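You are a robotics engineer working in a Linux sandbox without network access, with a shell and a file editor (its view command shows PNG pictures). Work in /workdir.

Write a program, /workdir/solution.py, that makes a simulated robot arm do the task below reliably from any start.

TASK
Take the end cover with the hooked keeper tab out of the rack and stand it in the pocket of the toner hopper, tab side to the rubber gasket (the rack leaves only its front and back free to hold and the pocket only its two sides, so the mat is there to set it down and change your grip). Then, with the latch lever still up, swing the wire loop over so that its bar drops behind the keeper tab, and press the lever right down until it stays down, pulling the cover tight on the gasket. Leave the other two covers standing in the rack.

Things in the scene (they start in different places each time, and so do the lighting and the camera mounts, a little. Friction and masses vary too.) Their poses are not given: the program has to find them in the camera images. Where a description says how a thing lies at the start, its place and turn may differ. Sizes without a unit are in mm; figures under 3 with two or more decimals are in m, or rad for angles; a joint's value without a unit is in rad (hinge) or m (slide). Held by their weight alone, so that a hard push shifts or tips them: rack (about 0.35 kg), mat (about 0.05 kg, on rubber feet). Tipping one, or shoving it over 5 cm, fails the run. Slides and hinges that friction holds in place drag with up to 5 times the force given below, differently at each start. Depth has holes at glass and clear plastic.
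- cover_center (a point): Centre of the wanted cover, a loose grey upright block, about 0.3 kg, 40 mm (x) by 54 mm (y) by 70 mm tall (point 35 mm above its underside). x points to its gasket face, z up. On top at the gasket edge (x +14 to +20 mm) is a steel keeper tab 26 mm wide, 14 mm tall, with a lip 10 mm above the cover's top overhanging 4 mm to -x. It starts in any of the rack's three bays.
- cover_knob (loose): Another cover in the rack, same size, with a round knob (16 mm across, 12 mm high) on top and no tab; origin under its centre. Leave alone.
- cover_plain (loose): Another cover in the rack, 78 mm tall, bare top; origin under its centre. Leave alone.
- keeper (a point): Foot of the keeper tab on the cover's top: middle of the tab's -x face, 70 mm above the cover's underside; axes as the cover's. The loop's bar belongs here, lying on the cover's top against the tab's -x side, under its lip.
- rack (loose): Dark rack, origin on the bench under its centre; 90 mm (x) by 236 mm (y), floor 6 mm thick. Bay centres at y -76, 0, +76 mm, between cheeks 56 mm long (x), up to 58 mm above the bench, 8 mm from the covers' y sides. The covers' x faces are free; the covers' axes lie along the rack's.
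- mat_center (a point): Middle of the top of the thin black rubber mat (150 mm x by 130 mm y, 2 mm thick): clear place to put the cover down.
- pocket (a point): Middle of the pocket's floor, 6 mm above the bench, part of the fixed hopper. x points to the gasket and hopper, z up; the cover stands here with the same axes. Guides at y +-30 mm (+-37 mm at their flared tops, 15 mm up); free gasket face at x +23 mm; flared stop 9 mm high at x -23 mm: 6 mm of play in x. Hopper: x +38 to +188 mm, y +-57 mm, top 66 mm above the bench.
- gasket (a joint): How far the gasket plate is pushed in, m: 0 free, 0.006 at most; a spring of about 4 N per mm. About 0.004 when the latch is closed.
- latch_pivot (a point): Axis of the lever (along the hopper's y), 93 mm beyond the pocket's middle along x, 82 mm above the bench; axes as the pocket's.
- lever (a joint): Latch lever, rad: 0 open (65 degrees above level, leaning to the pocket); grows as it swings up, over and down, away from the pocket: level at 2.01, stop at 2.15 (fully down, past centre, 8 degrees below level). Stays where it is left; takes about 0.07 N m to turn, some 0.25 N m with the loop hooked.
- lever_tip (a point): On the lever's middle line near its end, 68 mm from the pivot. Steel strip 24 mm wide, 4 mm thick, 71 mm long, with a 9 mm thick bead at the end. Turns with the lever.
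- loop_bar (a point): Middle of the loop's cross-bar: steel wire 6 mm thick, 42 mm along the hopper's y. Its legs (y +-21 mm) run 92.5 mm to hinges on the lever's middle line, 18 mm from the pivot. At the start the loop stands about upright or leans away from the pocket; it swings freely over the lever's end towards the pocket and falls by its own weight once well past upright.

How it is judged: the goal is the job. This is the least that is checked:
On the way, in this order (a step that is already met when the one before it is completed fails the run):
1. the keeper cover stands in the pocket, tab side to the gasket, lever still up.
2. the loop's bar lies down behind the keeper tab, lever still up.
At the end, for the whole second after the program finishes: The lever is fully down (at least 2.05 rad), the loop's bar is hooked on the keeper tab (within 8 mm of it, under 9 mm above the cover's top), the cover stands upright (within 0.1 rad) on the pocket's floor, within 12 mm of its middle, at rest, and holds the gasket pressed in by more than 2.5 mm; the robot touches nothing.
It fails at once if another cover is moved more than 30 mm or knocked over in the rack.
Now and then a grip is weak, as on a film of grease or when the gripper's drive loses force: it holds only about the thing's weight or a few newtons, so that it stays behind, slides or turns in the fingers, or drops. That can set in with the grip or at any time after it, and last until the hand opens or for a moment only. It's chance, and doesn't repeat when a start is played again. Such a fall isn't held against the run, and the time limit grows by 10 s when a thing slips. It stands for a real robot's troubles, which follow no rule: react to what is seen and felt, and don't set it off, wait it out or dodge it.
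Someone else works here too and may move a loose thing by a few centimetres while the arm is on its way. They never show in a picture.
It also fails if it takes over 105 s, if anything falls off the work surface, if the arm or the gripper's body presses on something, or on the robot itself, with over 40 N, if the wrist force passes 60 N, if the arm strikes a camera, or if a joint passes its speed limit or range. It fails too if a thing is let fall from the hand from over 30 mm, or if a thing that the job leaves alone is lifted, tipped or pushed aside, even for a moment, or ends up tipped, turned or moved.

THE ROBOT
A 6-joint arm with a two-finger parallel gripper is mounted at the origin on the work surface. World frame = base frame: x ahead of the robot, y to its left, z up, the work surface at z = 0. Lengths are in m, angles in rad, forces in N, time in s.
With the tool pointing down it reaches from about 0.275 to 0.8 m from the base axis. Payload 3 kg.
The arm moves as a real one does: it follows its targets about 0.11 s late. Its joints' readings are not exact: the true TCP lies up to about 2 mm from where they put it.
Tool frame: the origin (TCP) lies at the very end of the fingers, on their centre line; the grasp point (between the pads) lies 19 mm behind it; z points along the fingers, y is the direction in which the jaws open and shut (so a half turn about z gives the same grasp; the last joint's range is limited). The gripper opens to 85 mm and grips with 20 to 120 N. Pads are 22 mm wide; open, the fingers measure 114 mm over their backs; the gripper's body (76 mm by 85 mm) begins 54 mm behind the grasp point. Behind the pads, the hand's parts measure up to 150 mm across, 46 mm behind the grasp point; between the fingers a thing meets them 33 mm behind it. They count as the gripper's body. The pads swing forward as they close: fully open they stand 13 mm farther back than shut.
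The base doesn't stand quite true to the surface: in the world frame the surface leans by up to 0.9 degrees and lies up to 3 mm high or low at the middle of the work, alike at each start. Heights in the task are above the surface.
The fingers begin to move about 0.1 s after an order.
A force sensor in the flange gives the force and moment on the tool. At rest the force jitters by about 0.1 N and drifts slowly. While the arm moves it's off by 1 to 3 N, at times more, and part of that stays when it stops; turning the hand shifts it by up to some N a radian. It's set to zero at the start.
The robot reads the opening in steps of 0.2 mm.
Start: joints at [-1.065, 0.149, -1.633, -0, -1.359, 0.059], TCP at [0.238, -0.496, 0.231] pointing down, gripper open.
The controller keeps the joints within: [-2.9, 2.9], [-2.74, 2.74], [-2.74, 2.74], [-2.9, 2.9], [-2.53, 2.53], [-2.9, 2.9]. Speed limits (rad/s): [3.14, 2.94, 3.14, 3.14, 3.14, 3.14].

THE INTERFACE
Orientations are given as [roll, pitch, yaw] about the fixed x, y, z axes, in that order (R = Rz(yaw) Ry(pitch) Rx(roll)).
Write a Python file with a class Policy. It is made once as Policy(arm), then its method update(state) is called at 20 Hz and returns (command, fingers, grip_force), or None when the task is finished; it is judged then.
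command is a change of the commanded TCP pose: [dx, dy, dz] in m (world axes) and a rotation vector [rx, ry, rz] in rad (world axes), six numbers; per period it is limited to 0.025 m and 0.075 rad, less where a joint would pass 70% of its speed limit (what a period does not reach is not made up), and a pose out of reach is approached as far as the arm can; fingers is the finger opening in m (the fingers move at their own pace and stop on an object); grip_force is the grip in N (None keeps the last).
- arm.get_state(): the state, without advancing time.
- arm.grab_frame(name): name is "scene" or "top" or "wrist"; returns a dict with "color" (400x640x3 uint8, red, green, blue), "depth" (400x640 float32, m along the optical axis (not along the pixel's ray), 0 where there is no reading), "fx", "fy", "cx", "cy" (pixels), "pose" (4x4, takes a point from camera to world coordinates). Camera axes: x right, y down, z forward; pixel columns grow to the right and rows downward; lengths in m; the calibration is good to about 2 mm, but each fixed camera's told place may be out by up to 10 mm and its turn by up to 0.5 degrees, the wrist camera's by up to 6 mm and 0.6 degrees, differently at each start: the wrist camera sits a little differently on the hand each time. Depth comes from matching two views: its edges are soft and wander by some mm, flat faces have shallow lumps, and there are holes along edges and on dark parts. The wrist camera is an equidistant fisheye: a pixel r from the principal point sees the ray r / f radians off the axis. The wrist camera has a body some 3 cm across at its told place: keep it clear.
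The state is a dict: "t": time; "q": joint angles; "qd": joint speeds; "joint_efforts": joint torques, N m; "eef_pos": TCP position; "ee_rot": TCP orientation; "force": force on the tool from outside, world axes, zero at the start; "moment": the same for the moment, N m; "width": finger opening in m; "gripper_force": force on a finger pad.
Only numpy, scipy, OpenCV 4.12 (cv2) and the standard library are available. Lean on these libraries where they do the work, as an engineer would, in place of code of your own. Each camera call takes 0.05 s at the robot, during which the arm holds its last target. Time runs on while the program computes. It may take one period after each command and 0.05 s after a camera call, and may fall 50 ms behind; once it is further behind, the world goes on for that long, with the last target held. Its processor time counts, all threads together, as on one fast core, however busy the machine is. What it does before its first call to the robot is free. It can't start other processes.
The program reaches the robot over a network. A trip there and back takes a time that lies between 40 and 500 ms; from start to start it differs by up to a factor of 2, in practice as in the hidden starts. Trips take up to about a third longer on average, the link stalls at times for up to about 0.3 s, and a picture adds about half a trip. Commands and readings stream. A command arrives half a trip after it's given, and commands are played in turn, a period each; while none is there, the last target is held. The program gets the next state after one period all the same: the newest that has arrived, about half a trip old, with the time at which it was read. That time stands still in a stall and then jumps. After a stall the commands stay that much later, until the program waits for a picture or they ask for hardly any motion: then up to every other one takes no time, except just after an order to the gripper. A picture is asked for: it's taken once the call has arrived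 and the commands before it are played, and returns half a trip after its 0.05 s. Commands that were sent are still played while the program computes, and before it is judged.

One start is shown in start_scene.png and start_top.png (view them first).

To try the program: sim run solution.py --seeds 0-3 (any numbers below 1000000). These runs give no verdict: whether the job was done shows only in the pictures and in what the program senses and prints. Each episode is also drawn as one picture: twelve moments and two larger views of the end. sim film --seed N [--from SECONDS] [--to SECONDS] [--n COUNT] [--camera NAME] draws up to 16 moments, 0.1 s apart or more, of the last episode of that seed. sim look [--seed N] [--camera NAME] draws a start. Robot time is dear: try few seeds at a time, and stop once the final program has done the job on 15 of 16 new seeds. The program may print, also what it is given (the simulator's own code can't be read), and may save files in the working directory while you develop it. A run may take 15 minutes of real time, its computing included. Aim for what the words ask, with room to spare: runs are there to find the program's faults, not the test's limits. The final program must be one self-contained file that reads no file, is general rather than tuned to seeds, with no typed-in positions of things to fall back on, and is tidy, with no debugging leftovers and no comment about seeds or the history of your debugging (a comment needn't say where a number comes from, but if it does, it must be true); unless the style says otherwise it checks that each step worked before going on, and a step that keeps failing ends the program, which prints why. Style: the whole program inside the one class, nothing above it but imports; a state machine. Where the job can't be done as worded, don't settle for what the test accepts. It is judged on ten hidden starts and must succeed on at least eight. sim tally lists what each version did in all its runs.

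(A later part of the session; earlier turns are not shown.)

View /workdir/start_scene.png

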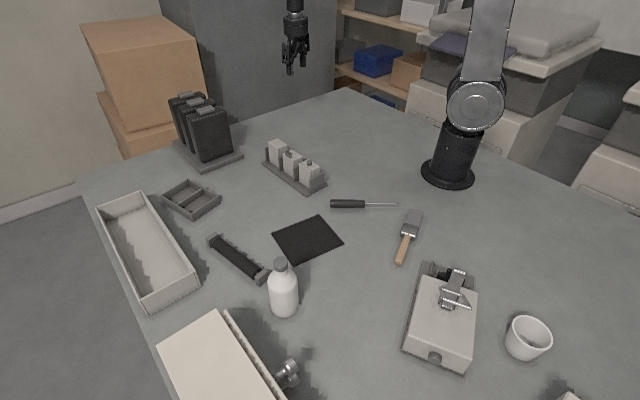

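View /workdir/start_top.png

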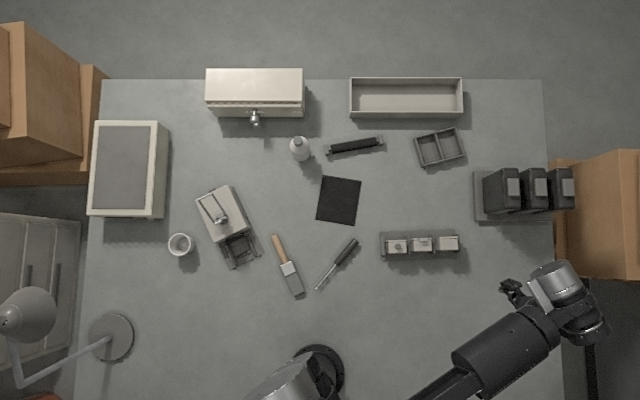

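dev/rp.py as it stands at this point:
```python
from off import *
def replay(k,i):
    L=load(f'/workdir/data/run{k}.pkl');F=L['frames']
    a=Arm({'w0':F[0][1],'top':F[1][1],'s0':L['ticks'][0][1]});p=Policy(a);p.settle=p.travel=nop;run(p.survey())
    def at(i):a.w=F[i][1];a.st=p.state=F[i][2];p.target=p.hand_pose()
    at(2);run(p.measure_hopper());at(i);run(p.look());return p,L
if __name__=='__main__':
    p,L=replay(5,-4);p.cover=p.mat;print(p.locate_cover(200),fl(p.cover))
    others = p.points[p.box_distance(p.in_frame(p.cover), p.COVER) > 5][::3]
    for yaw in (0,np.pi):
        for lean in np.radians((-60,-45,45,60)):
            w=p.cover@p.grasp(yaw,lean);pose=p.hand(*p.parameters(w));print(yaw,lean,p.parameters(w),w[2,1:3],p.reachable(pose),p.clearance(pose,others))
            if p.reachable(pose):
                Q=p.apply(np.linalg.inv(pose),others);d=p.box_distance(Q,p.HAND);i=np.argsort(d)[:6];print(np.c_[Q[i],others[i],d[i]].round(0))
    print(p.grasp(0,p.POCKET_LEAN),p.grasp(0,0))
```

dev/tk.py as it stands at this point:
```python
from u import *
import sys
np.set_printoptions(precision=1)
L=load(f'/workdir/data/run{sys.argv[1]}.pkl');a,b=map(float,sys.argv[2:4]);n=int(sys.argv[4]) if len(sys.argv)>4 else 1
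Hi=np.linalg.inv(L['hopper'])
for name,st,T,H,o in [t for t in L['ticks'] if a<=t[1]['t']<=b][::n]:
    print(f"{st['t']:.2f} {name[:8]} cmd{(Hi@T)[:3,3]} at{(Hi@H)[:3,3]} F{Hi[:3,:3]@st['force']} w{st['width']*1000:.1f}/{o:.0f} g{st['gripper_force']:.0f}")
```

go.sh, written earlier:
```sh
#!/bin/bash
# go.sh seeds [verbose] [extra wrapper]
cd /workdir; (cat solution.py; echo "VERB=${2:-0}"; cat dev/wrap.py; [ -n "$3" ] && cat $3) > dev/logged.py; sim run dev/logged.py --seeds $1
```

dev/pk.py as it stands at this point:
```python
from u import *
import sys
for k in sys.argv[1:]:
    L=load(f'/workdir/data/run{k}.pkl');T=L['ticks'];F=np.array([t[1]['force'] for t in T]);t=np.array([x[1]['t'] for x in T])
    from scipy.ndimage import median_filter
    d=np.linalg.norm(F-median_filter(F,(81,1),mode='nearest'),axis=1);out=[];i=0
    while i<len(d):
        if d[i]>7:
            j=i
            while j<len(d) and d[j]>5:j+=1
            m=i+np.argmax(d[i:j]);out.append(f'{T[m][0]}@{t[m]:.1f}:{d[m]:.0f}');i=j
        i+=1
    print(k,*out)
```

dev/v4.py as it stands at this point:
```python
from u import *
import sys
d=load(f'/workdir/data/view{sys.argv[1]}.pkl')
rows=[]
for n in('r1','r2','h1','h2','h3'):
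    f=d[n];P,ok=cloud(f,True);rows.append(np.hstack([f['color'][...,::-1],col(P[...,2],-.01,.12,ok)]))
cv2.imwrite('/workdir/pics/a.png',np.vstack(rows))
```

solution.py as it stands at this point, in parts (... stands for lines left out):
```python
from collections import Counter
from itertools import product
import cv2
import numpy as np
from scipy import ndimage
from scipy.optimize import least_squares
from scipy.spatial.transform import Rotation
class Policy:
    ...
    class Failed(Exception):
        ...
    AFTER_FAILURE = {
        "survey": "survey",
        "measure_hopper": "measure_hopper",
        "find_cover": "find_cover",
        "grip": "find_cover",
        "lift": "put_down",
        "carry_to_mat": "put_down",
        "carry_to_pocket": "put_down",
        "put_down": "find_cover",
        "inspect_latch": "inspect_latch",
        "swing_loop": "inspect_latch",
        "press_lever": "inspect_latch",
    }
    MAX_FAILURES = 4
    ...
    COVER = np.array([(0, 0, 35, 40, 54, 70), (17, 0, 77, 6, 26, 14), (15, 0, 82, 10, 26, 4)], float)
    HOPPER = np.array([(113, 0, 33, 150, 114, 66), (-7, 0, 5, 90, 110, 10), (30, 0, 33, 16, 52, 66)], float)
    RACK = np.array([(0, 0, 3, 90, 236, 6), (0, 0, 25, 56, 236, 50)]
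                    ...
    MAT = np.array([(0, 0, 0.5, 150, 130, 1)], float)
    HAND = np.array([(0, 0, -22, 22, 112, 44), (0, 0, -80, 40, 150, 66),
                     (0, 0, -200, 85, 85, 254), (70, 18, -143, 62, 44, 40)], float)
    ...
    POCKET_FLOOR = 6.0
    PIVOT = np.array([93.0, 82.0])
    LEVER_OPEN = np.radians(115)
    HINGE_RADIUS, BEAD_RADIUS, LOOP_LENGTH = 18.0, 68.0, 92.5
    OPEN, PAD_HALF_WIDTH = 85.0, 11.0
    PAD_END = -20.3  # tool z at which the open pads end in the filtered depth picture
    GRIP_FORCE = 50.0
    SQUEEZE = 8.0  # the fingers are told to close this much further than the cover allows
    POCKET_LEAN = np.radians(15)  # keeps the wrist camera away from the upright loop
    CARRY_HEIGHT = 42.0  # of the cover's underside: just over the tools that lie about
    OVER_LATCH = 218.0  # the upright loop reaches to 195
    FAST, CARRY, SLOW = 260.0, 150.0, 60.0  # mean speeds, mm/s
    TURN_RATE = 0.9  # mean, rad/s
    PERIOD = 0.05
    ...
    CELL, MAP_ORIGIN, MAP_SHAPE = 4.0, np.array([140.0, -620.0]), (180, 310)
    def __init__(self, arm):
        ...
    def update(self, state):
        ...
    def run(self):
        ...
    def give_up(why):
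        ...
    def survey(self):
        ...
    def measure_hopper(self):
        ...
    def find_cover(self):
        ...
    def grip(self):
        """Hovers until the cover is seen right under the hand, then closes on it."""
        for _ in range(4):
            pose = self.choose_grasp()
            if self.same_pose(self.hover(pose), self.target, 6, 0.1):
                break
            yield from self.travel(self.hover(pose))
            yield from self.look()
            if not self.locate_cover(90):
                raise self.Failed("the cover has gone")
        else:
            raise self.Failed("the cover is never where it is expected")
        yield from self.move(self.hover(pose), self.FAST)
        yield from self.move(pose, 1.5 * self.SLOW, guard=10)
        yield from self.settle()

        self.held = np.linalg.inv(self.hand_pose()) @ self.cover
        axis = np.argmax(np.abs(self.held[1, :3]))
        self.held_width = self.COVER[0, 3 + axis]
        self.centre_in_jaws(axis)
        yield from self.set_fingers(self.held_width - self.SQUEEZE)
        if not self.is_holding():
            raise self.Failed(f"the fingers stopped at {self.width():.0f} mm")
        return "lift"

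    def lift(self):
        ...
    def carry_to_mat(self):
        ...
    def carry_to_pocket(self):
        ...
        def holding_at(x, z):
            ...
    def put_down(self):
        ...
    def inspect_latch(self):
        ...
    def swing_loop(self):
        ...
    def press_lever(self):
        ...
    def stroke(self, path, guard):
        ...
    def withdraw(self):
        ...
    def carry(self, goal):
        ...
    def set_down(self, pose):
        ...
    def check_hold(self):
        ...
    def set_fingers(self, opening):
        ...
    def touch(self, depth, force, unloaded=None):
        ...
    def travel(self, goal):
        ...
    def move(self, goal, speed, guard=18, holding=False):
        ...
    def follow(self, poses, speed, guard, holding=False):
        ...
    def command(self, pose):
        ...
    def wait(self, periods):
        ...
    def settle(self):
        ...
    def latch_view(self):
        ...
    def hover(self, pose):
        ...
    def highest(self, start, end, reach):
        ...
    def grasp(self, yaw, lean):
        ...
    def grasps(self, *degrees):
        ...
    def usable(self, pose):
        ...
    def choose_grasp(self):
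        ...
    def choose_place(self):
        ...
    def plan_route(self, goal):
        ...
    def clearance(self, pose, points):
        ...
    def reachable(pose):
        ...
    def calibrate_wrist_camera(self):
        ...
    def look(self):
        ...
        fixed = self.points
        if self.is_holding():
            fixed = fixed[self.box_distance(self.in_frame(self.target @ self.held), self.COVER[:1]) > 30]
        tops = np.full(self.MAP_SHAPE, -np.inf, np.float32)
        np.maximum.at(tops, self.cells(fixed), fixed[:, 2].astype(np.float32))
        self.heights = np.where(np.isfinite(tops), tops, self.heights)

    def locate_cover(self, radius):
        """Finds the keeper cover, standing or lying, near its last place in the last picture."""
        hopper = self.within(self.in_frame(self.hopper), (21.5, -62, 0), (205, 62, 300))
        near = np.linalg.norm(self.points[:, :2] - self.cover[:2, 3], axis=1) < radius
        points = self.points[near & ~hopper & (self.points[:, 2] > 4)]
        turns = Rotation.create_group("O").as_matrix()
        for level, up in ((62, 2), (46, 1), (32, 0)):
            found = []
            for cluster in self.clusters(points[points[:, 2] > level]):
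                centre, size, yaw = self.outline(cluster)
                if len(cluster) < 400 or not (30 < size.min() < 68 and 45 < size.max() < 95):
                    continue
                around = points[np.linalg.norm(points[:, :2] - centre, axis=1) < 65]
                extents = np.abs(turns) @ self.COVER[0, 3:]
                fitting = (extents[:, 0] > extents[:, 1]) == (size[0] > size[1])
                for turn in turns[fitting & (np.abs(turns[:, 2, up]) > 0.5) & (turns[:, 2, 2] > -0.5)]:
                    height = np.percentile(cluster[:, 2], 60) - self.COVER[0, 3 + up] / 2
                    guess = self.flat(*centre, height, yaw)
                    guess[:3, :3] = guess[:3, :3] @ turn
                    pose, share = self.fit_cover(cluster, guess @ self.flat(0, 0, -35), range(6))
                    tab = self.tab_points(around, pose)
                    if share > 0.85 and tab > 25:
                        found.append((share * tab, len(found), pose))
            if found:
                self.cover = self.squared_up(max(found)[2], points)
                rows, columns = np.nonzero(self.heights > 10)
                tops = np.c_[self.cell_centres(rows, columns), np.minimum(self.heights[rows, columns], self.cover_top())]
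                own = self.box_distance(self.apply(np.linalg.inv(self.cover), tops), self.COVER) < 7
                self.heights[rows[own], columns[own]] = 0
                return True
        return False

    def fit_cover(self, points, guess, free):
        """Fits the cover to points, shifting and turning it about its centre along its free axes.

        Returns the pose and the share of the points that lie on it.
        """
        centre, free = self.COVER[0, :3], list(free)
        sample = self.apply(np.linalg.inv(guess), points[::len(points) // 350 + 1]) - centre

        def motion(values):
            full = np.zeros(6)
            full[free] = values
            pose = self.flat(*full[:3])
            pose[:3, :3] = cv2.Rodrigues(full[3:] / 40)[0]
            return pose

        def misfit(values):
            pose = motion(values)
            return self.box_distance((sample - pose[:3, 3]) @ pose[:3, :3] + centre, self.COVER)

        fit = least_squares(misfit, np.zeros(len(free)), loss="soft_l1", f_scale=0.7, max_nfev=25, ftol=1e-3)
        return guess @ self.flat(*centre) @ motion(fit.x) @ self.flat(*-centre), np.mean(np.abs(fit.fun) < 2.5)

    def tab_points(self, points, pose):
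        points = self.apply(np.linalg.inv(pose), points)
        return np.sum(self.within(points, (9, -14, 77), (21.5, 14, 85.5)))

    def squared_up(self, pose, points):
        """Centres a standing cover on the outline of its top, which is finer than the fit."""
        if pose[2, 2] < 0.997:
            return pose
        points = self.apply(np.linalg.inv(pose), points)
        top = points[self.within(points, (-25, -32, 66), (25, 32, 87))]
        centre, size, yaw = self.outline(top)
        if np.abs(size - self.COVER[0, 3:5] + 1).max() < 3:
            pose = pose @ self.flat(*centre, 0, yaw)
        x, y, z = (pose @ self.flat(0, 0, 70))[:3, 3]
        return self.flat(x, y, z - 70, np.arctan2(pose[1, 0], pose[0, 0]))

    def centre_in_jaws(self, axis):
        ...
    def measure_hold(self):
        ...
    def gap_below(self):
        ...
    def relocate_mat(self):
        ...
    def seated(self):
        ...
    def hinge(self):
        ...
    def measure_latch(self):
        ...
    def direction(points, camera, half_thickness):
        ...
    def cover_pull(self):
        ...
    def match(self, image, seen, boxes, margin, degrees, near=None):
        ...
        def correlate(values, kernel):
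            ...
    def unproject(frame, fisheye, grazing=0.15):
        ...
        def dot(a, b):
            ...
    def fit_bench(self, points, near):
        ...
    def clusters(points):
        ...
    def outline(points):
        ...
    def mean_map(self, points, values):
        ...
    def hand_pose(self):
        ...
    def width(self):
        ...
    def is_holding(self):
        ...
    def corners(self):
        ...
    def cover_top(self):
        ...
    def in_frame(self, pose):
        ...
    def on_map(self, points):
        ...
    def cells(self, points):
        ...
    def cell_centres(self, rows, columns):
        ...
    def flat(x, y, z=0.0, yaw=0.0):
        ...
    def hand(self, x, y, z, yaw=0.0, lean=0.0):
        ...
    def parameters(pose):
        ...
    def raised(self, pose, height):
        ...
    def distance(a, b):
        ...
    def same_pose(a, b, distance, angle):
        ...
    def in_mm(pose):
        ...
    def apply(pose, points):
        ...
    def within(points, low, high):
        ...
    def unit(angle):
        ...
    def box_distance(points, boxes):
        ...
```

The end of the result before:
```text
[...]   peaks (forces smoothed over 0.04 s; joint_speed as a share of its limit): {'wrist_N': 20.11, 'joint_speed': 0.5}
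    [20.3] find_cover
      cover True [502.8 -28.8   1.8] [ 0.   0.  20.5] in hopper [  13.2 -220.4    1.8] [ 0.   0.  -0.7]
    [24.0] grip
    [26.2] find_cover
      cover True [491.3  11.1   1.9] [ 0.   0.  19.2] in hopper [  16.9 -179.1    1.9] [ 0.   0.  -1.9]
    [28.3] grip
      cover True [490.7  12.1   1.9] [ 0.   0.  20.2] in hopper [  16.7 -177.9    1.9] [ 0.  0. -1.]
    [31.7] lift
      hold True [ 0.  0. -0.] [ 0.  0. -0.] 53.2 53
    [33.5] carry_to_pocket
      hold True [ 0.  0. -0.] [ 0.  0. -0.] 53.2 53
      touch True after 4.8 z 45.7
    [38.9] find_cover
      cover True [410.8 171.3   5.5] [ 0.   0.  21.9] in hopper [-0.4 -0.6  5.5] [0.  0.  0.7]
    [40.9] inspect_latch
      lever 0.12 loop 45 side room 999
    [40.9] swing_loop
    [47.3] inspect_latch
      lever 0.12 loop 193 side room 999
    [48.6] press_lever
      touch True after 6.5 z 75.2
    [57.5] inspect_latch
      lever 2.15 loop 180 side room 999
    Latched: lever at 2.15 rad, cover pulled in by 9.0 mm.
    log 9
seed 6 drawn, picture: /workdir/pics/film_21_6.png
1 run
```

```bash
cd /workdir; python3 - <<'E'
s=open('solution.py').read()
a='''        for _ in range(4):
            pose = self.choose_grasp()
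            if self.same_pose(self.hover(pose), self.target, 6, 0.1):'''
assert a in s
s=s.replace(a,'''        for tolerance in (6, 6, 9, 9):
            pose = self.choose_grasp()
            if self.same_pose(self.hover(pose), self.target, tolerance, 0.1):''')
open('solution.py','w').write(s)
E
cat >> dev/inj.py <<'E'
    def set_down(s,pose):
        if MODE=='side' and not s.done:
            s.done=True;q=s.parameters(s.target);q[4]=1.1;yield from s.move(s.hand(*q),60)
            z=s.apply(s.target@s.held,s.corners())[:,2].min();yield from s.move(s.raised(s.target,6-z),60);yield from s.settle();s.cover=s.target@s.held;return
        yield from Logged.set_down(s,pose)
E
for m in "side 8 0" "dropmat 9 28" "droppocket 10 25" "droppocket 11 52"; do set -- $m; (echo "MODE='$1';WHEN=$3"; cat dev/inj.py) > dev/i.py; dev/go.sh $2 1 dev/i.py | sed -n '1,2p;10,$p'|grep -v "hold True \[-\?0. *-\?0. *-\?0.\]"; done
```

```text
seed 8: ran (30.2 s, 2.8 s of it while the program computed)
  peaks (forces smoothed over 0.04 s; joint_speed as a share of its limit): {'wrist_N': 15.77, 'joint_speed': 0.69}
    [12.8] lift
    [14.5] carry_to_mat
    [20.4] find_cover
      cover True [ 524.9 -323.3   49.9] [ 91.2  -1.  176.5] in hopper [-255.4 -520.2   49.9] [ 91.2  -1.  145.1]
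    [24.6] grip
    24.6 s, grip: there is no room to grip the cover
    [24.6] find_cover
      cover True [ 529.6 -280.3    5.7] [  0.    0.  175.9] in hopper [-229.1 -485.9    5.7] [  0.    0.  144.6]
    [26.4] grip
    26.4 s, grip: there is no room to grip the cover
    [26.4] find_cover
      cover True [ 529.1 -280.1    5.7] [  0.    0.  175.9] in hopper [-229.5 -485.5    5.7] [  0.    0.  144.5]
    [27.5] grip
    27.5 s, grip: there is no room to grip the cover
    [27.5] find_cover
      cover True [ 529.2 -280.4    5.7] [ 0.   0.  -4.5] in hopper [-229.5 -485.8    5.7] [  0.    0.  -35.8]
    [28.6] grip
    28.6 s, grip: there is no room to grip the cover
    Stopping: grip keeps failing.
    log 10
seed 8 drawn, picture: /workdir/pics/film_22_8.png
1 run
seed 9: ran (54.28 s, 2.42 s of it while the program computed)
  peaks (forces smoothed over 0.04 s; joint_speed as a share of its limit): {'wrist_N': 17.19, 'joint_speed': 0.56}
    [12.3] lift
      hold True [ 0. -0.  0.] [-0.  0. -0.] 39.2 52
    [14.1] carry_to_mat
    15.8 s, carry_to_mat: the cover has left the fingers
    [15.8] put_down
    [16.4] find_cover
      cover True [ 482.3 -274.7   -0.1] [ 0.   0.  -0.9] in hopper [-247.5 -485.1   -0.1] [  0.    0.  -32.6]
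    [20.0] grip
      cover True [ 482.  -275.6   -0.2] [ 0.   0.  -0.3] in hopper [-248.1 -485.7   -0.2] [  0.   0. -32.]
    [23.4] lift
    [25.1] carry_to_pocket
      touch True after 5.3 z 45.2
    [32.6] find_cover
      cover True [437.3 267.7   5.8] [ 0.   0.  30.4] in hopper [-0.3 -0.1  5.8] [ 0.   0.  -1.3]
    [34.5] inspect_latch
      lever 0.16 loop 42 side room 142
    [34.5] swing_loop
    [40.9] inspect_latch
      lever 0.15 loop 193 side room 142
    [42.2] press_lever
      touch True after 6.2 z 75.6
    [50.9] inspect_latch
      lever 2.15 loop 180 side room 141
    Latched: lever at 2.15 rad, cover pulled in by 9.6 mm.
    log 11
seed 9 drawn, picture: /workdir/pics/film_23_9.png
1 run
seed 10: ran (95.87 s, 4.93 s of it while the program computed)
  peaks (forces smoothed over 0.04 s; joint_speed as a share of its limit): {'wrist_N': 34.89, 'joint_speed': 0.69}
    [13.0] lift
    [14.9] carry_to_mat
      touch True after 4.6 z 42.5
    [20.9] find_cover
      cover True [491.1  -9.8   2. ] [ 0.   0.  16.2] in hopper [ -28.2 -189.     2. ] [0.  0.  0.2]
    [24.6] grip
    [26.7] lift
      hold True [ 0. -0. -0.] [-0.  0.  0.] 53.2 53
    [28.9] carry_to_pocket
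    30.5 s, carry_to_pocket: the cover has left the fingers
    [30.5] put_down
    [31.6] find_cover
      cover True [393.6 154.   19.9] [104.2 -89.8 -87.5] in hopper [-76.7  -4.6  19.9] [ 104.2  -89.8 -103.6]
    [33.6] grip
      cover True [392.3 157.6  19.8] [ 27.9 -89.8 -10.3] in hopper [-77.   -0.9  19.8] [ 27.9 -89.8 -26.4]
    [37.1] lift
      hold True [-5.4  0.   2. ] [0.  4.2 0. ] 53.2 54
    [39.5] carry_to_mat
      touch True after 5.6 z 14.7
    [44.8] find_cover
      cover True [513.5  17.3  22.4] [ 179.5  -89.9 -133. ] in hopper [   0.9 -169.2   22.4] [ 179.5  -89.9 -149. ]
    [47.4] grip
      cover True [512.8  16.5  22.2] [-127.5  -89.7  173.4] in hopper [  -0.  -169.8   22.2] [-127.5  -89.7  157.4]
      cover True [515.4  13.8  22.2] [-129.9  -89.8  174.7] in hopper [   1.7 -173.    22.2] [-129.9  -89.8  158.7]
    [53.9] lift
    [56.3] carry_to_mat
      touch True after 3.1 z 51.0
    [61.4] find_cover
      cover True [489.9  -7.6   2.1] [ 0.   0.  31.8] in hopper [ -28.7 -186.6    2.1] [ 0.   0.  15.7]
    [64.5] grip
    [66.8] lift
      hold True [ 0. -0.  0.] [ 0.  0. -0.] 53.0 61
    [68.7] carry_to_pocket
      hold True [ 0. -0.  0.] [ 0.  0. -0.] 53.0 61
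      touch True after 1.6 z 47.6
    [73.9] find_cover
      cover True [466.3 180.6   5.8] [ 0.   0.  15.7] in hopper [0.5 0.8 5.8] [ 0.   0.  -0.3]
    [76.1] inspect_latch
      lever 0.05 loop 49 side room 999
    [76.1] swing_loop
    [82.2] inspect_latch
      lever 0.05 loop 192 side room 999
    [83.5] press_lever
      touch True after 5.3 z 76.1
    [92.3] inspect_latch
      lever 2.15 loop 180 side room 999
    Latched: lever at 2.15 rad, cover pulled in by 9.2 mm.
    log 12
seed 10 drawn, picture: /workdir/pics/film_24_10.png
1 run
seed 11: ran (53.48 s, 2.48 s of it while the program computed)
  peaks (forces smoothed over 0.04 s; joint_speed as a share of its limit): {'wrist_N': 17.11, 'joint_speed': 0.61}
    [11.7] lift
    [13.5] carry_to_mat
      touch True after 4.0 z 42.7
    [20.6] find_cover
      cover True [612.  -78.3   2.3] [ 0.   0.  10.4] in hopper [  28.5 -177.6    2.3] [ 0.   0.  -1.1]
    [24.3] grip
    [26.4] lift
    [28.3] carry_to_pocket
    31.2 s, carry_to_pocket: the cover has left the fingers
    [31.2] put_down
    [31.9] find_cover
      cover True [550.9  89.    6.1] [ 0.   0.  11.7] in hopper [ 2.1 -1.4  6.1] [0.  0.  0.2]
    [33.7] inspect_latch
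      lever 0.14 loop 45 side room 150
    [33.7] swing_loop
    [40.2] inspect_latch
      lever 0.13 loop 193 side room 150
    [41.5] press_lever
      touch True after 4.8 z 77.2
    [50.0] inspect_latch
      lever 2.14 loop 180 side room 150
    Latched: lever at 2.14 rad, cover pulled in by 8.8 mm.
    log 13
seed 11 drawn, picture: /workdir/pics/film_25_11.png
1 run
```

View /workdir/pics/film_22_8.png

```bash
cd /workdir/dev; cat > rp2.py <<'E'
from rp import *
k=int(sys.argv[1])
L=load(f'/workdir/data/run{k}.pkl');print([(i,round(f[2]['t'],1)) for i,f in enumerate(L['frames'])]);ims=[]
for i in map(int,sys.argv[2:]):
    p,L=replay(k,i);p.cover=p.target;fc=p.fit_cover;tp=p.tab_points
    def f(*a):
        r=fc(*a);print('   ',len(a[0]),fl(r[0]),round(r[1],2),end=' ');return r
    def t(*a):
        r=tp(*a);print('tab',r);return r
    p.fit_cover=f;p.tab_points=t
    print(i,p.locate_cover(300),fl(p.cover));ims.append(L['frames'][i][1]['color'][...,::-1])
cv2.imwrite('/workdir/pics/a.png',np.vstack([np.hstack(ims[i:i+2]) for i in range(0,len(ims)-1,2)]))
E
python3 rp2.py 10 3 7 8 9 10 11; python3 pk.py 12 7 8
```

View /workdir/pics/a.png

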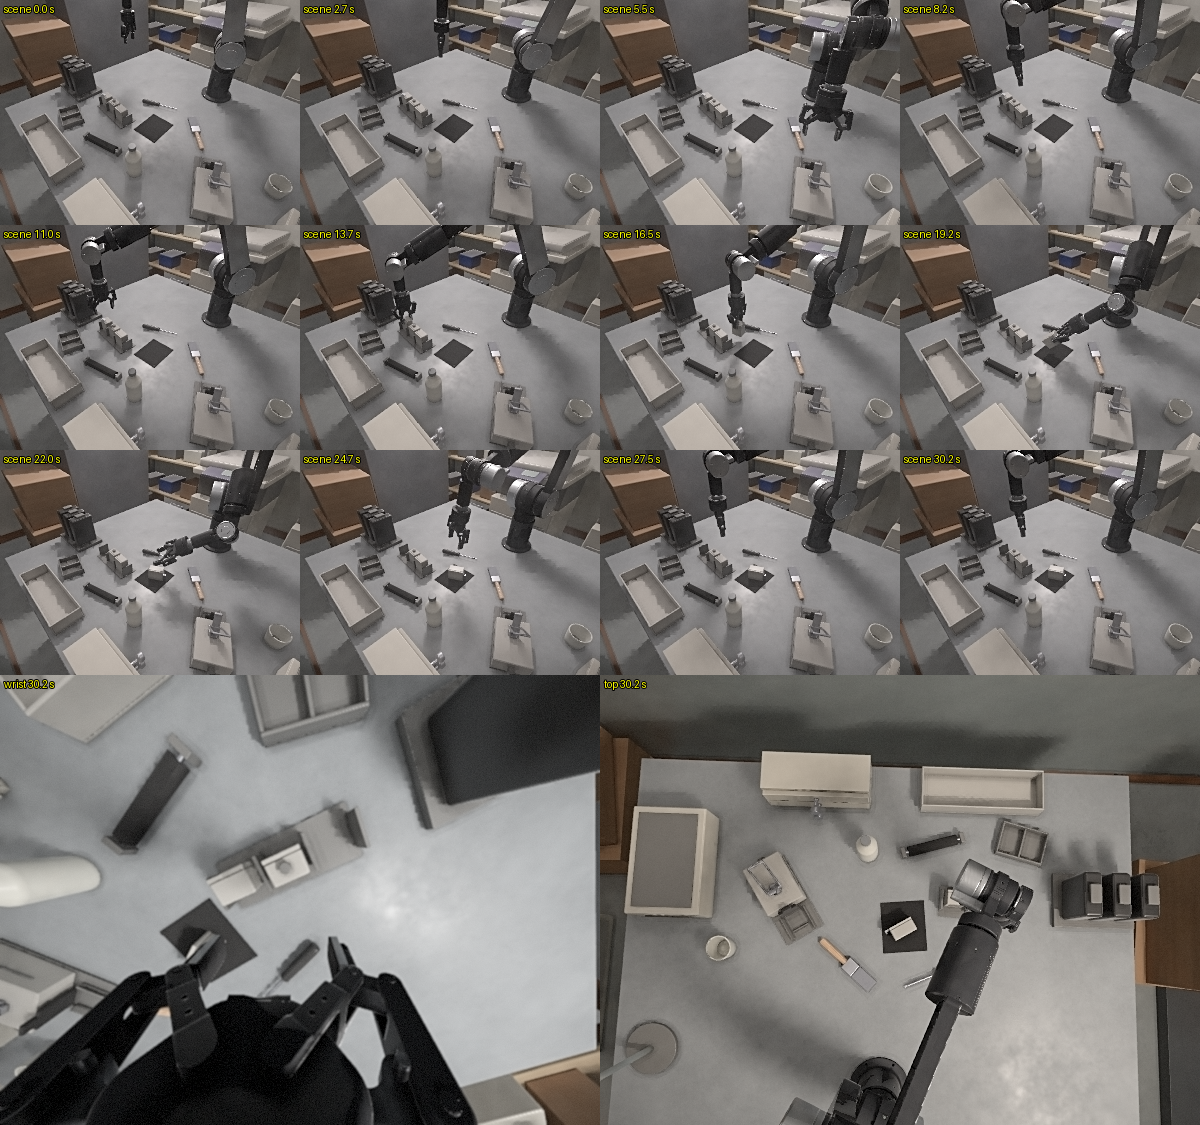

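```text
[(0, 0.3), (1, 0.6), (2, 5.2), (3, 8.2), (4, 10.4), (5, 13.9), (6, 17.6), (7, 24.6), (8, 26.4), (9, 27.5), (10, 28.6)]
    6863 [ 523.7 -540.9   87.4] [-2.   0.2 90.8] 0.61 tab 240
    6863 [ 524.4 -543.7   88.8] [  3.7 -21.4 -95. ] 0.22 tab 81
    2873 [ 529.9 -357.8    6.5] [ -0.2   5.1 171.4] 0.82 tab 0
    2873 [ 524.5 -357.1    5.6] [-0.  -0.5 -2.7] 0.99 tab 422
    2820 [ 532.6 -279.5    5.5] [  0.2  -1.9 175.1] 0.89 tab 83
    2820 [ 524.5 -278.9    5.6] [-0.3 -0.5 -2.6] 0.86 tab 70
    2716 [ 542.4 -204.6   13.7] [ -0.   -0.6 175.2] 1.0 tab 0
    2716 [ 542.2 -204.6   13.7] [ 0.   0.9 -4.5] 1.0 tab 0
3 True [ 524.2 -355.7    5.6] [ 0.   0.  -3.7]
    2215 [ 528.3 -280.4    5.6] [  0.3  -1.8 177.7] 0.87 tab 22
    2215 [ 524.  -280.5    5.7] [-0.5 -1.6 -3.8] 0.86 tab 48
    3185 [ 539.8 -204.6   13.7] [ -0.1  -0.5 176.2] 1.0 tab 0
    3185 [ 539.7 -204.7   13.7] [ 0.1  0.6 -4. ] 1.0 tab 0
    3011 [669.6  45.4  62.1] [  11.8  -16.4 -157. ] 0.54 tab 28
    3011 [679.5  38.9  64.5] [-17.3 -21.4 -64.8] 0.59 tab 14
7 True [ 526.9 -278.6    5.8] [ 0.   0.  -3.5]
    6617 [ 512.7 -549.5   93.3] [  4.8  -6.2 177.7] 0.46 tab 268
    6617 [ 523.9 -549.5   94.8] [ -4.6 -20.8   0.4] 0.44 tab 273
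    2796 [ 531.9 -280.4    5.6] [  0.1  -2.6 176.1] 0.88 tab 86
    2796 [ 524.7 -279.5    5.7] [ 0.3 -1.2 -2.9] 0.87 tab 86
    2470 [ 539.7 -205.5   13.6] [  0.3  -0.3 178.7] 1.0 tab 0
    2470 [ 542.7 -205.5   13.6] [-0.3  0.9 -1.7] 1.0 tab 0
8 True [ 529.6 -280.4    5.8] [  0.   0. 176.]
    6226 [ 522.7 -540.6   85.2] [-2.8 -0.2 89.7] 0.65 tab 303
    6226 [ 512.9 -540.8   94.5] [-12.9  -0.5 -89.8] 0.55 tab 16
    2837 [ 532.9 -281.4    5.5] [ -0.3  -1.5 175.1] 0.89 tab 81
    2837 [ 525.2 -277.4    5.6] [ 0.3 -1.1 -5.1] 0.87 tab 82
    2790 [ 541.4 -204.9   13.7] [  0.1  -0.6 175.7] 1.0 tab 0
    2790 [ 542.3 -204.9   13.7] [-0.1  0.9 -4.2] 1.0 tab 0
9 True [ 529.1 -280.1    5.7] [  0.    0.  175.9]
    5939 [ 522.5 -540.8   82.2] [-3.8 -0.  89.7] 0.64 tab 224
    5939 [ 522.3 -545.5   85.5] [  4.1 -22.3 -96. ] 0.21 tab 42
    2978 [ 532.6 -281.2    5.6] [ -0.1  -1.7 175.3] 0.88 tab 84
    2978 [ 524.3 -281.7    5.6] [ 0.2 -1.  -3.9] 0.86 tab 91
    2863 [ 541.1 -204.7   13.7] [  0.   -0.4 176. ] 1.0 tab 0
    2863 [ 541.9 -204.7   13.7] [-0.   0.6 -3.7] 1.0 tab 0
10 True [ 529.2 -280.4    5.7] [ 0.   0.  -4.5]
12 lift@13.4:16 find_cover@21.0:18 lift@27.0:30 grip@37.1:36 find_cover@44.9:26 grip@53.8:14 find_cover@61.5:15 grip@66.7:34 find_cover@73.9:21 press_lever@86.0:10 press_lever@87.2:9 press_lever@91.6:18
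7 lift@13.5:15 find_cover@20.8:19 lift@33.4:12 find_cover@39.8:14 lift@46.7:22 find_cover@55.3:26 lift@60.5:22 find_cover@67.9:19 press_lever@86.1:17
8 lift@13.1:19 find_cover@21.2:16 grip@34.1:26 find_cover@41.0:14 grip@49.7:26 grip@49.9:11 find_cover@57.9:15 lift@63.0:18 find_cover@70.3:13 press_lever@83.2:7 press_lever@87.7:16
Traceback (most recent call last):
  File "/workdir/dev/rp2.py", line 5, in <module>
    p,L=replay(k,i);p.cover=p.target;fc=p.fit_cover;tp=p.tab_points
        ~~~~~~^^^^^
  File "/workdir/dev/rp.py", line 6, in replay
    at(2);run(p.measure_hopper());at(i);run(p.look());return p,L
                                  ~~^^^
  File "/workdir/dev/rp.py", line 5, in at
    def at(i):a.w=F[i][1];a.st=p.state=F[i][2];p.target=p.hand_pose()
                  ~^^^
IndexError: list index out of range
```

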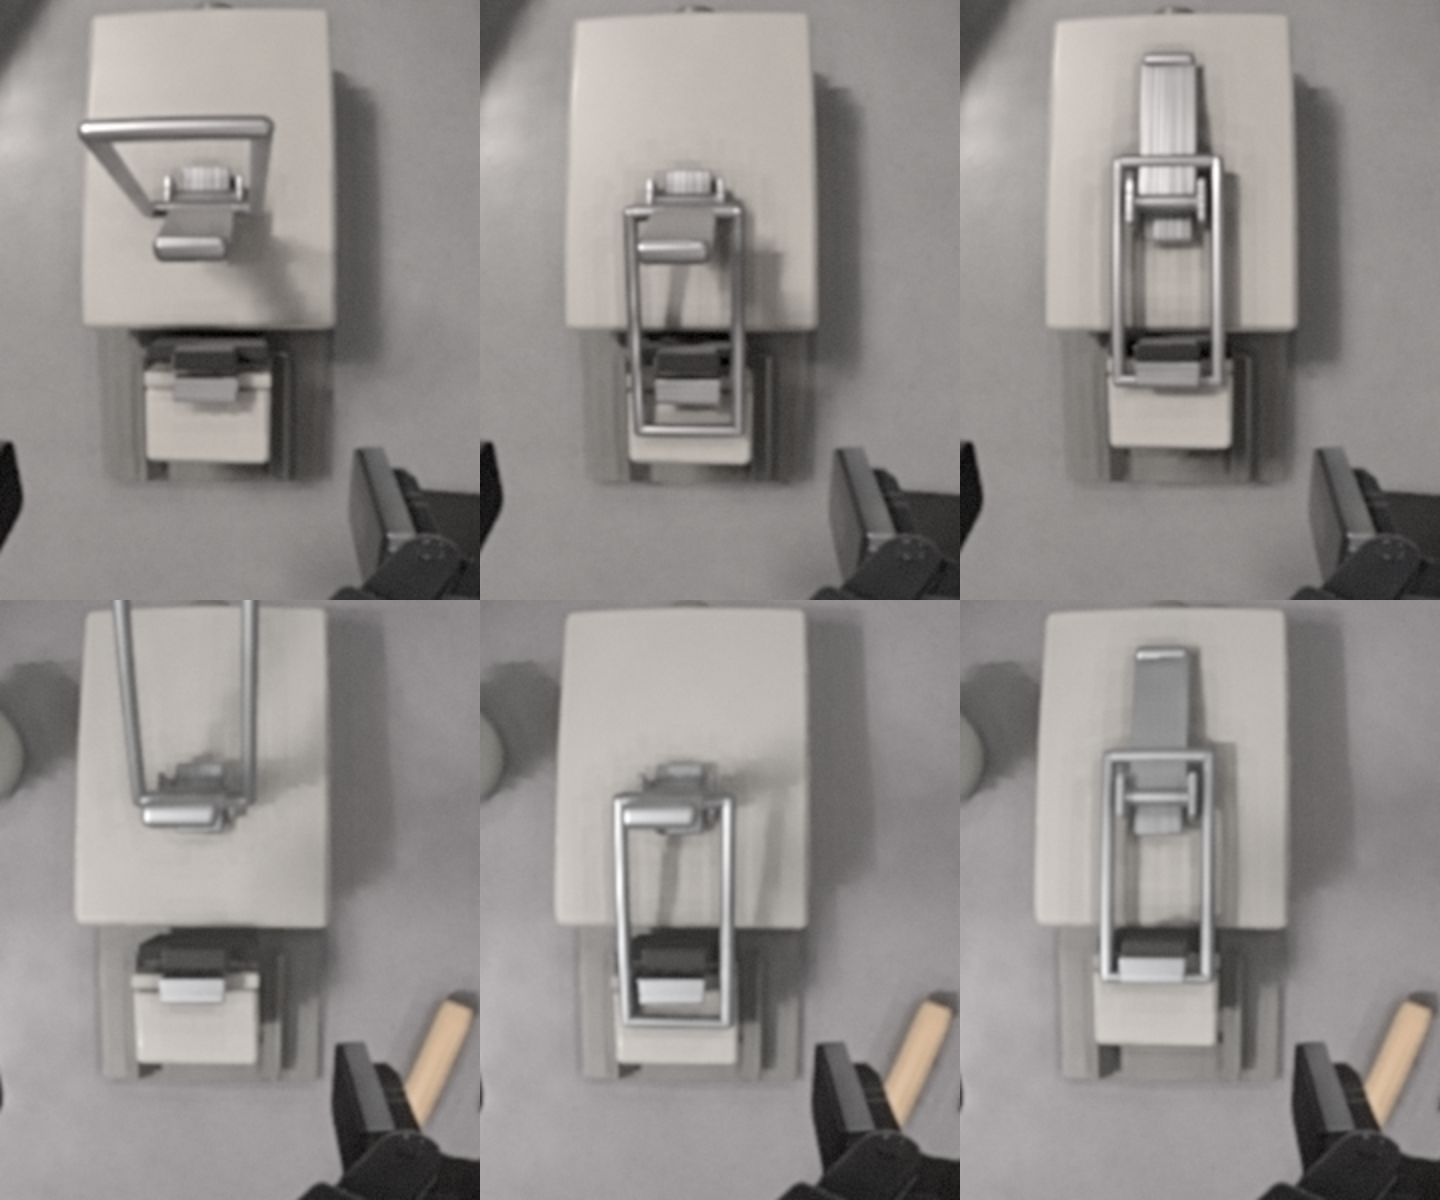

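```bash
cd /workdir; python3 - <<'E'
s=open('solution.py').read()
def rep(a,b):
    global s
    assert s.count(a)==1,(s.count(a),a)
    s=s.replace(a,b)
def between(a,b,new):
    global s
    i=s.index(a);j=s.index(b,i);s=s[:i]+new+s[j:]
between("    def locate_cover","    def fit_cover",'''    def locate_cover(self, radius):
        """Finds the keeper cover, standing or lying, near its last place in the last picture."""
        hopper = self.within(self.in_frame(self.hopper), (21.5, -62, 0), (205, 62, 300))
        near = np.linalg.norm(self.points[:, :2] - self.cover[:2, 3], axis=1) < radius
        points = self.points[near & ~hopper & (self.points[:, 2] > 4)]
        for level, up in ((62, 2), (46, 1), (32, 0)):
            found = []
            for cluster in self.clusters(points[points[:, 2] > level]):
                for guess in self.cover_guesses(cluster, up):
                    pose, share = self.fit_cover(cluster, guess, range(6))
                    grounded = -5 < self.apply(pose, self.corners())[:, 2].min() < 20
                    if share > 0.92 and grounded and self.has_tab(points, pose):
                        found.append((share, len(found), pose))
            if found:
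                self.cover = self.squared_up(max(found)[2], points)
                self.erase_cover_from_map()
                return True
        return False

    def cover_guesses(self, cluster, up):
        """The poses with a given axis vertical in which the cover might make a cluster of points."""
        centre, size, yaw = self.outline(cluster)
        height = np.percentile(cluster[:, 2], 60) - self.COVER[0, 3 + up] / 2
        if len(cluster) < 400 or not (30 < size.min() < 68 and 45 < size.max() < 95 and height < 60):
            return
        for turn in Rotation.create_group("O").as_matrix():
            extent = np.abs(turn) @ self.COVER[0, 3:]
            if abs(turn[2, up]) > 0.5 and turn[2, 2] > -0.5 and (extent[0] > extent[1]) == (size[0] > size[1]):
                guess = self.flat(*centre, height, yaw)
                guess[:3, :3] = guess[:3, :3] @ turn
                yield guess @ self.flat(*-self.COVER[0, :3])

    def has_tab(self, points, pose):
        """Whether something stands where the tab should, and next to nothing where a knob would."""
        points = self.apply(np.linalg.inv(pose), points)
        tab = self.within(points, (9, -14, 77), (21.5, 14, 85.5)).sum()
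        knob = self.within(points, (-9, -14, 76), (6, 14, 85.5)).sum()
        return tab > 25 and knob < 0.3 * tab

    def erase_cover_from_map(self):
        rows, columns = np.nonzero(self.heights > 10)
        tops = np.c_[self.cell_centres(rows, columns), np.minimum(self.heights[rows, columns], self.cover_top())]
        own = self.box_distance(self.apply(np.linalg.inv(self.cover), tops), self.COVER) < 7
        self.heights[rows[own], columns[own]] = 0

''')
between("    def tab_points","    def squared_up","")
open('solution.py','w').write(s)
E
cd dev; cat > rp3.py <<'E'
from rp import *
for k in map(int,sys.argv[1:]):
    p,L=replay(k,2);F=L['frames'];a=p.arm;fc=p.fit_cover;ht=p.has_tab
    for i in range(3,len(F)):
        if F[i][2]['width']<.08:continue
        a.w=F[i][1];a.st=p.state=F[i][2];p.target=p.hand_pose();run(p.look());p.cover=p.target;info=[]
        def f(*x):
            r=fc(*x);Q=p.apply(np.linalg.inv(r[0]),p.points[p.points[:,2]>4])
            t=p.within(Q,(9,-14,77),(21.5,14,85.5)).sum();kn=p.within(Q,(-9,-14,76),(6,14,85.5)).sum()
            if t>10 and r[1]>.8:info.append(f'({r[1]:.2f} t{t} k{kn} z{r[0][2,3]:.0f})')
            return r
        p.fit_cover=f;ok=p.locate_cover(260);print(k,i,ok,fl(p.cover) if ok else '',*info)
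E
python3 rp3.py 1 4 7 8 10 11 12; python3 tk.py 12 26.3 27.4; python3 tk.py 12 36.6 37.6;  python3 tk.py 12 66.3 67.2
```

```text
1 3 True [ 532.9 -248.2    5.7] [ 0.   0.  -8.9] (0.87 t82 k185 z6) (0.85 t67 k200 z6) (0.98 t440 k0 z6)
1 4 True [ 531.7 -248.5    5.7] [ 0.   0.  -8.6] (0.90 t124 k283 z6) (0.91 t135 k289 z6) (0.99 t474 k0 z6)
1 7 True [451.5  62.6   2. ] [ 0.   0.  26.5] (1.00 t610 k0 z2)
1 10 True [512.4 257.4   5.8] [ 0.   0.  26.5] (0.99 t373 k0 z6)
1 11 False 
1 12 True [511.3 258.9   5.9] [ 0.   0.  28.6] (0.94 t159 k0 z6)
4 3 True [ 493.7 -226.     6. ] [ 0.   0.  -7.5] (1.00 t350 k0 z6) (0.90 t64 k132 z6) (0.88 t55 k155 z6)
4 4 True [ 493.8 -227.4    6. ] [ 0.   0.  -7.6] (1.00 t516 k0 z6) (0.88 t63 k136 z6) (0.87 t46 k152 z6)
4 7 True [631.5  41.9   2.1] [ 0.   0.  13.7] (1.00 t531 k0 z2)
4 10 True [631.7  41.6   2.1] [ 0.   0.  13.5] (1.00 t777 k0 z2)
4 11 True [631.7  41.4   2.1] [ 0.  0. 15.] (1.00 t549 k0 z2)
4 14 True [420.9 300.5   6. ] [ 0.   0.  11.8] (0.99 t418 k0 z6)
4 15 False 
4 16 True [419.4 302.    6.2] [ 0.   0.  13.4] (0.93 t219 k0 z6)
7 3 True [ 542.7 -171.7    6.3] [  0.    0.  -11.5] (0.87 t100 k157 z6) (0.85 t83 k168 z6) (0.99 t334 k0 z6)
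7 4 True [ 541.5 -172.     6.4] [  0.    0.  -11.6] (1.00 t547 k0 z6)
7 7 True [503.3  33.7   2.5] [ 0.   0.  18.3] (1.00 t620 k0 z3)
7 8 True [534.1  37.9  23.3] [ 87.7  88.2 108.5] (1.00 t188 k0 z23)
7 9 True [532.4  38.2  23.6] [100.2  88.4 120.6] (1.00 t438 k0 z24)
7 12 True [473.7  12.5  22.8] [-164.2   89.8 -130. ] (1.00 t173 k0 z23)
7 13 True [471.7  12.1  22.6] [-104.2   89.9  -70.1] (1.00 t577 k0 z23)
7 16 True [502.6  32.2   2.5] [ 0.   0.  63.3] (1.00 t627 k0 z3)
7 19 True [509.5 228.1   6.3] [ 0.   0.  18.8] (0.99 t345 k0 z6)
7 20 False 
7 21 True [510.9 228.3   6.5] [ 0.   0.  16.9] (0.95 t210 k0 z7)
8 3 True [ 399.5 -289.6    6.1] [0.  0.  9.5] (0.88 t55 k188 z6) (0.87 t82 k159 z6) (0.99 t371 k0 z6)
8 4 True [ 398.4 -290.3    6.1] [0.  0.  7.3] (1.00 t521 k0 z6) (0.88 t88 k142 z6) (0.87 t58 k170 z6)
8 7 True [555.2  62.1   2.3] [ 0.   0.  17.8] (1.00 t668 k0 z2)
8 8 False 
8 9 True [529.3  56.2  22.5] [-179.7  -89.7 -160.2] (1.00 t117 k0 z23) (0.95 t86 k70 z22)
8 10 True [528.7  55.6  22. ] [-10.3 -89.9  29.6] (1.00 t269 k0 z22) (0.95 t29 k34 z22)
8 13 True [572.4  87.8  22.2] [-63.1 -89.6 112.9] (1.00 t108 k0 z22)
8 14 True [575.3  83.2  22.3] [-134.4  -90.   178.8] (1.00 t268 k0 z22) (0.98 t139 k0 z22)
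8 15 True [572.4  87.1  22.2] [-156.1  -89.9 -154.4] (1.00 t377 k0 z22) (0.95 t45 k0 z22)
8 18 True [551.5  62.3   2.3] [ 0.   0.  48.4] (1.00 t638 k0 z2)
8 21 True [503.  347.7   6. ] [ 0.   0.  17.3] (0.99 t427 k0 z6)
8 22 False 
8 23 True [504.1 350.7   6.1] [ 0.   0.  14.9] (0.94 t239 k0 z6)
10 3 True [ 524.2 -355.7    5.6] [ 0.   0.  -3.7] (0.99 t422 k0 z6) (0.89 t83 k159 z6) (0.86 t70 k172 z6)
10 4 True [ 523.4 -356.7    5.6] [ 0.   0.  -4.4] (1.00 t517 k0 z6) (0.86 t56 k158 z6) (0.87 t68 k153 z6)
10 7 True [468.  -86.1  28.9] [-90.    0.3  28.8] (0.87 t22 k150 z6) (0.86 t48 k123 z6) (1.00 t37 k0 z29) (0.87 t197 k2 z49) (1.00 t79 k117 z56) (1.00 t102 k126 z56)
10 8 False  (0.88 t86 k157 z6) (0.87 t86 k151 z6) (0.91 t123 k110 z56) (0.89 t73 k108 z56) (0.88 t107 k104 z49) (0.88 t104 k105 z49)
10 9 False  (0.89 t81 k174 z6) (0.87 t82 k171 z6) (0.87 t63 k80 z49) (0.87 t40 k151 z49) (0.87 t75 k146 z49) (1.00 t115 k140 z57) (1.00 t122 k137 z57)
10 10 False  (0.88 t84 k178 z6) (0.86 t91 k153 z6) (0.86 t134 k158 z49) (0.86 t34 k170 z49) (1.00 t136 k165 z57) (1.00 t117 k160 z57) (0.86 t112 k147 z56) (0.86 t145 k148 z56)
11 3 True [ 597.8 -342.2    5.8] [ 0.  0. 11.] (0.99 t417 k0 z6) (0.89 t77 k175 z6) (0.88 t52 k209 z6)
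11 4 True [ 597.  -342.9    5.7] [ 0.   0.  10.7] (1.00 t490 k0 z6) (0.89 t173 k262 z6) (0.90 t86 k350 z6)
11 7 True [ 482.3 -274.7   -0.1] [ 0.   0.  -0.9] (0.99 t454 k0 z-0) (0.85 t24 k127 z6) (0.88 t45 k95 z6)
11 8 True [ 482.  -275.6   -0.2] [ 0.   0.  -0.3] (1.00 t635 k0 z-0) (0.88 t41 k204 z6) (0.85 t52 k200 z6)
11 11 True [437.3 267.7   5.8] [ 0.   0.  30.4] (0.99 t425 k0 z6)
11 12 False 
11 13 True [438.5 271.1   6. ] [ 0.   0.  26.5] (0.94 t234 k0 z6)
12 3 True [ 524.8 -245.4    5.9] [0.  0.  8.2] (0.99 t299 k0 z6) (0.88 t95 k156 z6) (0.86 t86 k165 z6)
12 4 True [ 524.9 -246.4    5.9] [0.  0.  8.3] (1.00 t548 k0 z6)
12 7 True [491.1  -9.8   2. ] [ 0.   0.  16.2] (0.99 t630 k0 z2)
12 10 True [393.6 154.   19.9] [104.2 -89.8 -87.5] (1.00 t40 k0 z20)
12 11 True [392.3 157.6  19.8] [ 27.9 -89.8 -10.3] (1.00 t233 k0 z20) (0.96 t183 k100 z20)
12 14 True [513.5  17.3  22.4] [ 179.5  -89.9 -133. ] (1.00 t102 k0 z22)
12 15 True [512.8  16.5  22.2] [-127.5  -89.7  173.4] (1.00 t220 k0 z22) (0.97 t100 k0 z22)
12 16 True [515.4  13.8  22.2] [-129.9  -89.8  174.7] (1.00 t278 k0 z22) (0.97 t102 k0 z22)
12 19 True [489.9  -7.6   2.1] [ 0.   0.  31.8] (1.00 t580 k0 z2)
12 22 True [466.3 180.6   5.8] [ 0.   0.  15.7] (0.98 t375 k0 z6)
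12 23 False 
12 24 True [468.5 179.5   5.8] [ 0.   0.  14.1] (0.94 t182 k0 z6)
26.43 grip cmd[ -24.9 -189.    41.7] at[ -25.1 -189.5   41.9] F[ 0.4 -2.3 -0.4] w73.8/46 g0
26.48 grip cmd[ -24.9 -189.    41.7] at[ -25.1 -189.4   41.9] F[ 0.3 -2.2 -0.3] w68.1/46 g0
26.52 grip cmd[ -24.9 -189.    41.7] at[ -25.  -189.3   41.9] F[ 0.9 -2.1 -0.3] w61.0/46 g0
26.56 grip cmd[ -24.9 -189.    41.7] at[ -25.  -189.3   41.9] F[ 0.6 -2.2 -0.5] w56.2/46 g0
26.61 grip cmd[ -24.9 -189.    41.7] at[ -24.8 -189.4   42.2] F[-7.2 -0.3 27.7] w53.4/46 g51
26.68 grip cmd[ -24.9 -189.    41.7] at[ -24.8 -189.4   42.2] F[-7.4 -1.5 28.3] w53.4/46 g51
26.70 grip cmd[ -24.9 -189.    41.7] at[ -24.8 -189.4   42.2] F[-7.8 -1.5 28.3] w53.4/46 g51
26.73 lift cmd[ -24.9 -189.    43. ] at[ -24.8 -189.4   42.2] F[-7.6 -1.3 28.3] w53.4/46 g51
26.82 lift cmd[ -24.9 -189.    45.9] at[ -24.8 -189.4   42.2] F[-7.6 -1.2 28.2] w53.4/46 g51
26.88 lift cmd[ -24.9 -189.    49.5] at[ -24.8 -189.4   42.2] F[-7.7 -1.2 28. ] w53.4/46 g51
26.93 lift cmd[ -24.9 -189.    52.5] at[ -24.8 -189.4   42.2] F[-7.4 -1.5 28.1] w53.4/46 g51
26.98 lift cmd[ -24.9 -189.    53.7] at[ -24.8 -189.4   42.2] F[-7.9 -1.4 28.2] w53.4/46 g51
27.03 lift cmd[ -24.9 -189.    53.7] at[ -24.8 -189.4   42.2] F[-7.6 -1.3 28.3] w53.4/46 g51
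27.07 lift cmd[ -24.9 -189.    53.7] at[ -24.8 -189.4   42.2] F[-6.6 -1.8 21.8] w53.4/46 g51
27.12 lift cmd[ -24.9 -189.    53.7] at[ -24.9 -189.2   42.7] F[ 0.3 -1.1 -5.1] w53.2/46 g53
27.15 lift cmd[ -24.9 -189.    53.7] at[ -25.1 -189.1   43.2] F[ 1.6 -2.8 -3.4] w53.2/46 g53
27.18 lift cmd[ -24.9 -189.    53.7] at[ -25.8 -188.6   44.2] F[ 1.3 -1.9 -3.5] w53.2/46 g53
27.27 lift cmd[ -24.9 -189.    53.7] at[ -27.6 -187.5   47.8] F[ 0.2 -1.1 -3.8] w53.2/46 g53
27.33 lift cmd[ -24.9 -189.    53.7] at[ -27.4 -187.4   49.6] F[ 0.3 -2.  -3.9] w53.2/46 g53
27.38 lift cmd[ -24.9 -189.    53.7] at[ -27.2 -187.4   50.4] F[-0.2 -2.2 -4. ] w53.2/46 g53
36.63 grip cmd[-129.    -2.3   10.9] at[-129.    -2.5   11.4] F[-0.6 -2.2  1.2] w85.0/46 g0
36.68 grip cmd[-129.    -2.3   10.9] at[-129.    -2.5   11.4] F[-0.5 -2.4  1.1] w85.0/46 g0
36.74 grip cmd[-129.    -2.3   10.9] at[-129.    -2.5   11.4] F[-0.6 -2.3  0.8] w84.4/46 g0
36.79 grip cmd[-129.    -2.3   10.9] at[-129.    -2.5   11.4] F[-0.7 -2.2  0.9] w78.3/46 g0
36.84 grip cmd[-129.    -2.3   10.9] at[-129.    -2.5   11.4] F[-0.6 -2.3  0.8] w71.6/46 g0
36.88 grip cmd[-129.    -2.3   10.9] at[-129.    -2.5   11.4] F[-0.7 -2.1  1.3] w65.8/46 g0
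36.93 grip cmd[-129.    -2.3   10.9] at[-129.    -2.5   11.4] F[-0.6 -2.2  1.3] w58.6/46 g0
36.98 grip cmd[-129.    -2.3   10.9] at[-128.5   -2.4   11.7] F[ 6.9 -0.9 27.5] w53.2/46 g52
37.03 grip cmd[-129.    -2.3   10.9] at[-128.5   -2.4   11.7] F[-2.  -1.8 35.9] w53.2/46 g54
37.08 grip cmd[-129.    -2.3   10.9] at[-128.5   -2.4   11.7] F[-2.  -1.7 36. ] w53.2/46 g54
37.13 lift cmd[-129.    -2.3   12.2] at[-128.6   -2.4   11.5] F[ 4.3 -2.4  7.2] w53.2/46 g55
37.19 lift cmd[-129.    -2.3   15.2] at[-128.8   -2.5   11.4] F[-0.5 -1.6  2.7] w53.2/46 g55
37.23 lift cmd[-129.    -2.3   18.7] at[-128.8   -2.5   11.4] F[-0.3 -1.2  2.3] w53.2/46 g55
37.28 lift cmd[-129.    -2.3   21.7] at[-128.8   -2.5   11.4] F[-0.4 -1.5  2.4] w53.2/46 g55
37.31 lift cmd[-129.    -2.3   22.9] at[-128.8   -2.5   11.4] F[-0.2 -1.4  2.2] w53.2/46 g55
37.36 lift cmd[-129.    -2.3   22.9] at[-128.8   -2.5   11.4] F[-0.  -1.4  2. ] w53.2/46 g55
37.42 lift cmd[-129.    -2.3   22.9] at[-128.8   -2.5   11.4] F[-0.3 -1.4  2.4] w53.2/46 g55
37.48 lift cmd[-129.    -2.3   22.9] at[-128.9   -2.5   11.4] F[-0.3 -2.  -3. ] w53.2/46 g54
37.54 lift cmd[-129.    -2.3   22.9] at[-129.7   -2.6   12.9] F[ 0.4 -1.8 -4.1] w53.2/46 g54
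37.59 lift cmd[-129.    -2.3   22.9] at[-131.2   -2.7   15.3] F[-0.5 -1.6 -4.5] w53.2/46 g53
66.36 grip cmd[ -25.5 -185.7   41.8] at[ -25.7 -185.6   41.4] F[ 0.6 -2.2  0.6] w84.4/46 g0
66.39 grip cmd[ -25.5 -185.7   41.8] at[ -25.7 -185.6   41.4] F[ 0.6 -2.4  0.6] w80.5/46 g0
66.44 grip cmd[ -25.5 -185.7   41.8] at[ -25.7 -185.6   41.4] F[ 0.5 -2.4  0.8] w73.8/46 g0
66.47 grip cmd[ -25.5 -185.7   41.8] at[ -25.7 -185.6   41.4] F[ 0.7 -2.3  0.8] w69.4/46 g0
66.53 grip cmd[ -25.5 -185.7   41.8] at[ -25.7 -185.6   41.4] F[ 0.9 -2.3  0.8] w62.3/46 g0
66.60 grip cmd[ -25.5 -185.7   41.8] at[ -25.3 -185.8   41.7] F[-8.5 -4.6 30.6] w53.4/46 g50
66.66 grip cmd[ -25.5 -185.7   41.8] at[ -25.3 -185.8   41.7] F[-8.8 -3.3 31.6] w53.4/46 g50
66.71 grip cmd[ -25.5 -185.7   41.8] at[ -25.4 -185.8   41.7] F[-8.8 -2.7 32.2] w53.4/46 g50
66.76 lift cmd[ -25.5 -185.7   43. ] at[ -25.3 -185.8   41.7] F[-8.7 -2.8 32.1] w53.4/46 g50
66.80 lift cmd[ -25.5 -185.7   46. ] at[ -25.5 -185.8   41.4] F[ 0.5 -3.8  1.6] w53.2/46 g54
66.86 lift cmd[ -25.5 -185.7   49.5] at[ -25.5 -185.7   41.4] F[ 0.5 -2.4 -2.1] w53.6/46 g30
66.91 lift cmd[ -25.5 -185.7   52.5] at[ -25.5 -185.7   41.4] F[ 1.  -3.  -2.3] w53.8/46 g22
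66.96 lift cmd[ -25.5 -185.7   53.8] at[ -25.5 -185.7   41.4] F[ 1.1 -3.3 -2.1] w53.8/46 g20
66.98 lift cmd[ -25.5 -185.7   53.8] at[ -25.5 -185.7   41.4] F[ 0.8 -3.2 -2.3] w53.8/46 g20
67.03 lift cmd[ -25.5 -185.7   53.8] at[ -25.5 -185.7   41.4] F[ 1.  -2.9 -2.1] w53.8/46 g20
67.07 lift cmd[ -25.5 -185.7   53.8] at[ -25.5 -185.7   41.4] F[ 0.8 -2.7 -2.2] w53.8/46 g20
67.12 lift cmd[ -25.5 -185.7   53.8] at[ -25.4 -185.7   41.6] F[ 0.9 -3.  -3. ] w53.8/46 g20
67.20 lift cmd[ -25.5 -185.7   53.8] at[ -26.5 -184.7   44.2] F[ 3.6 -4.3 -7.1] w53.0/46 g61
```

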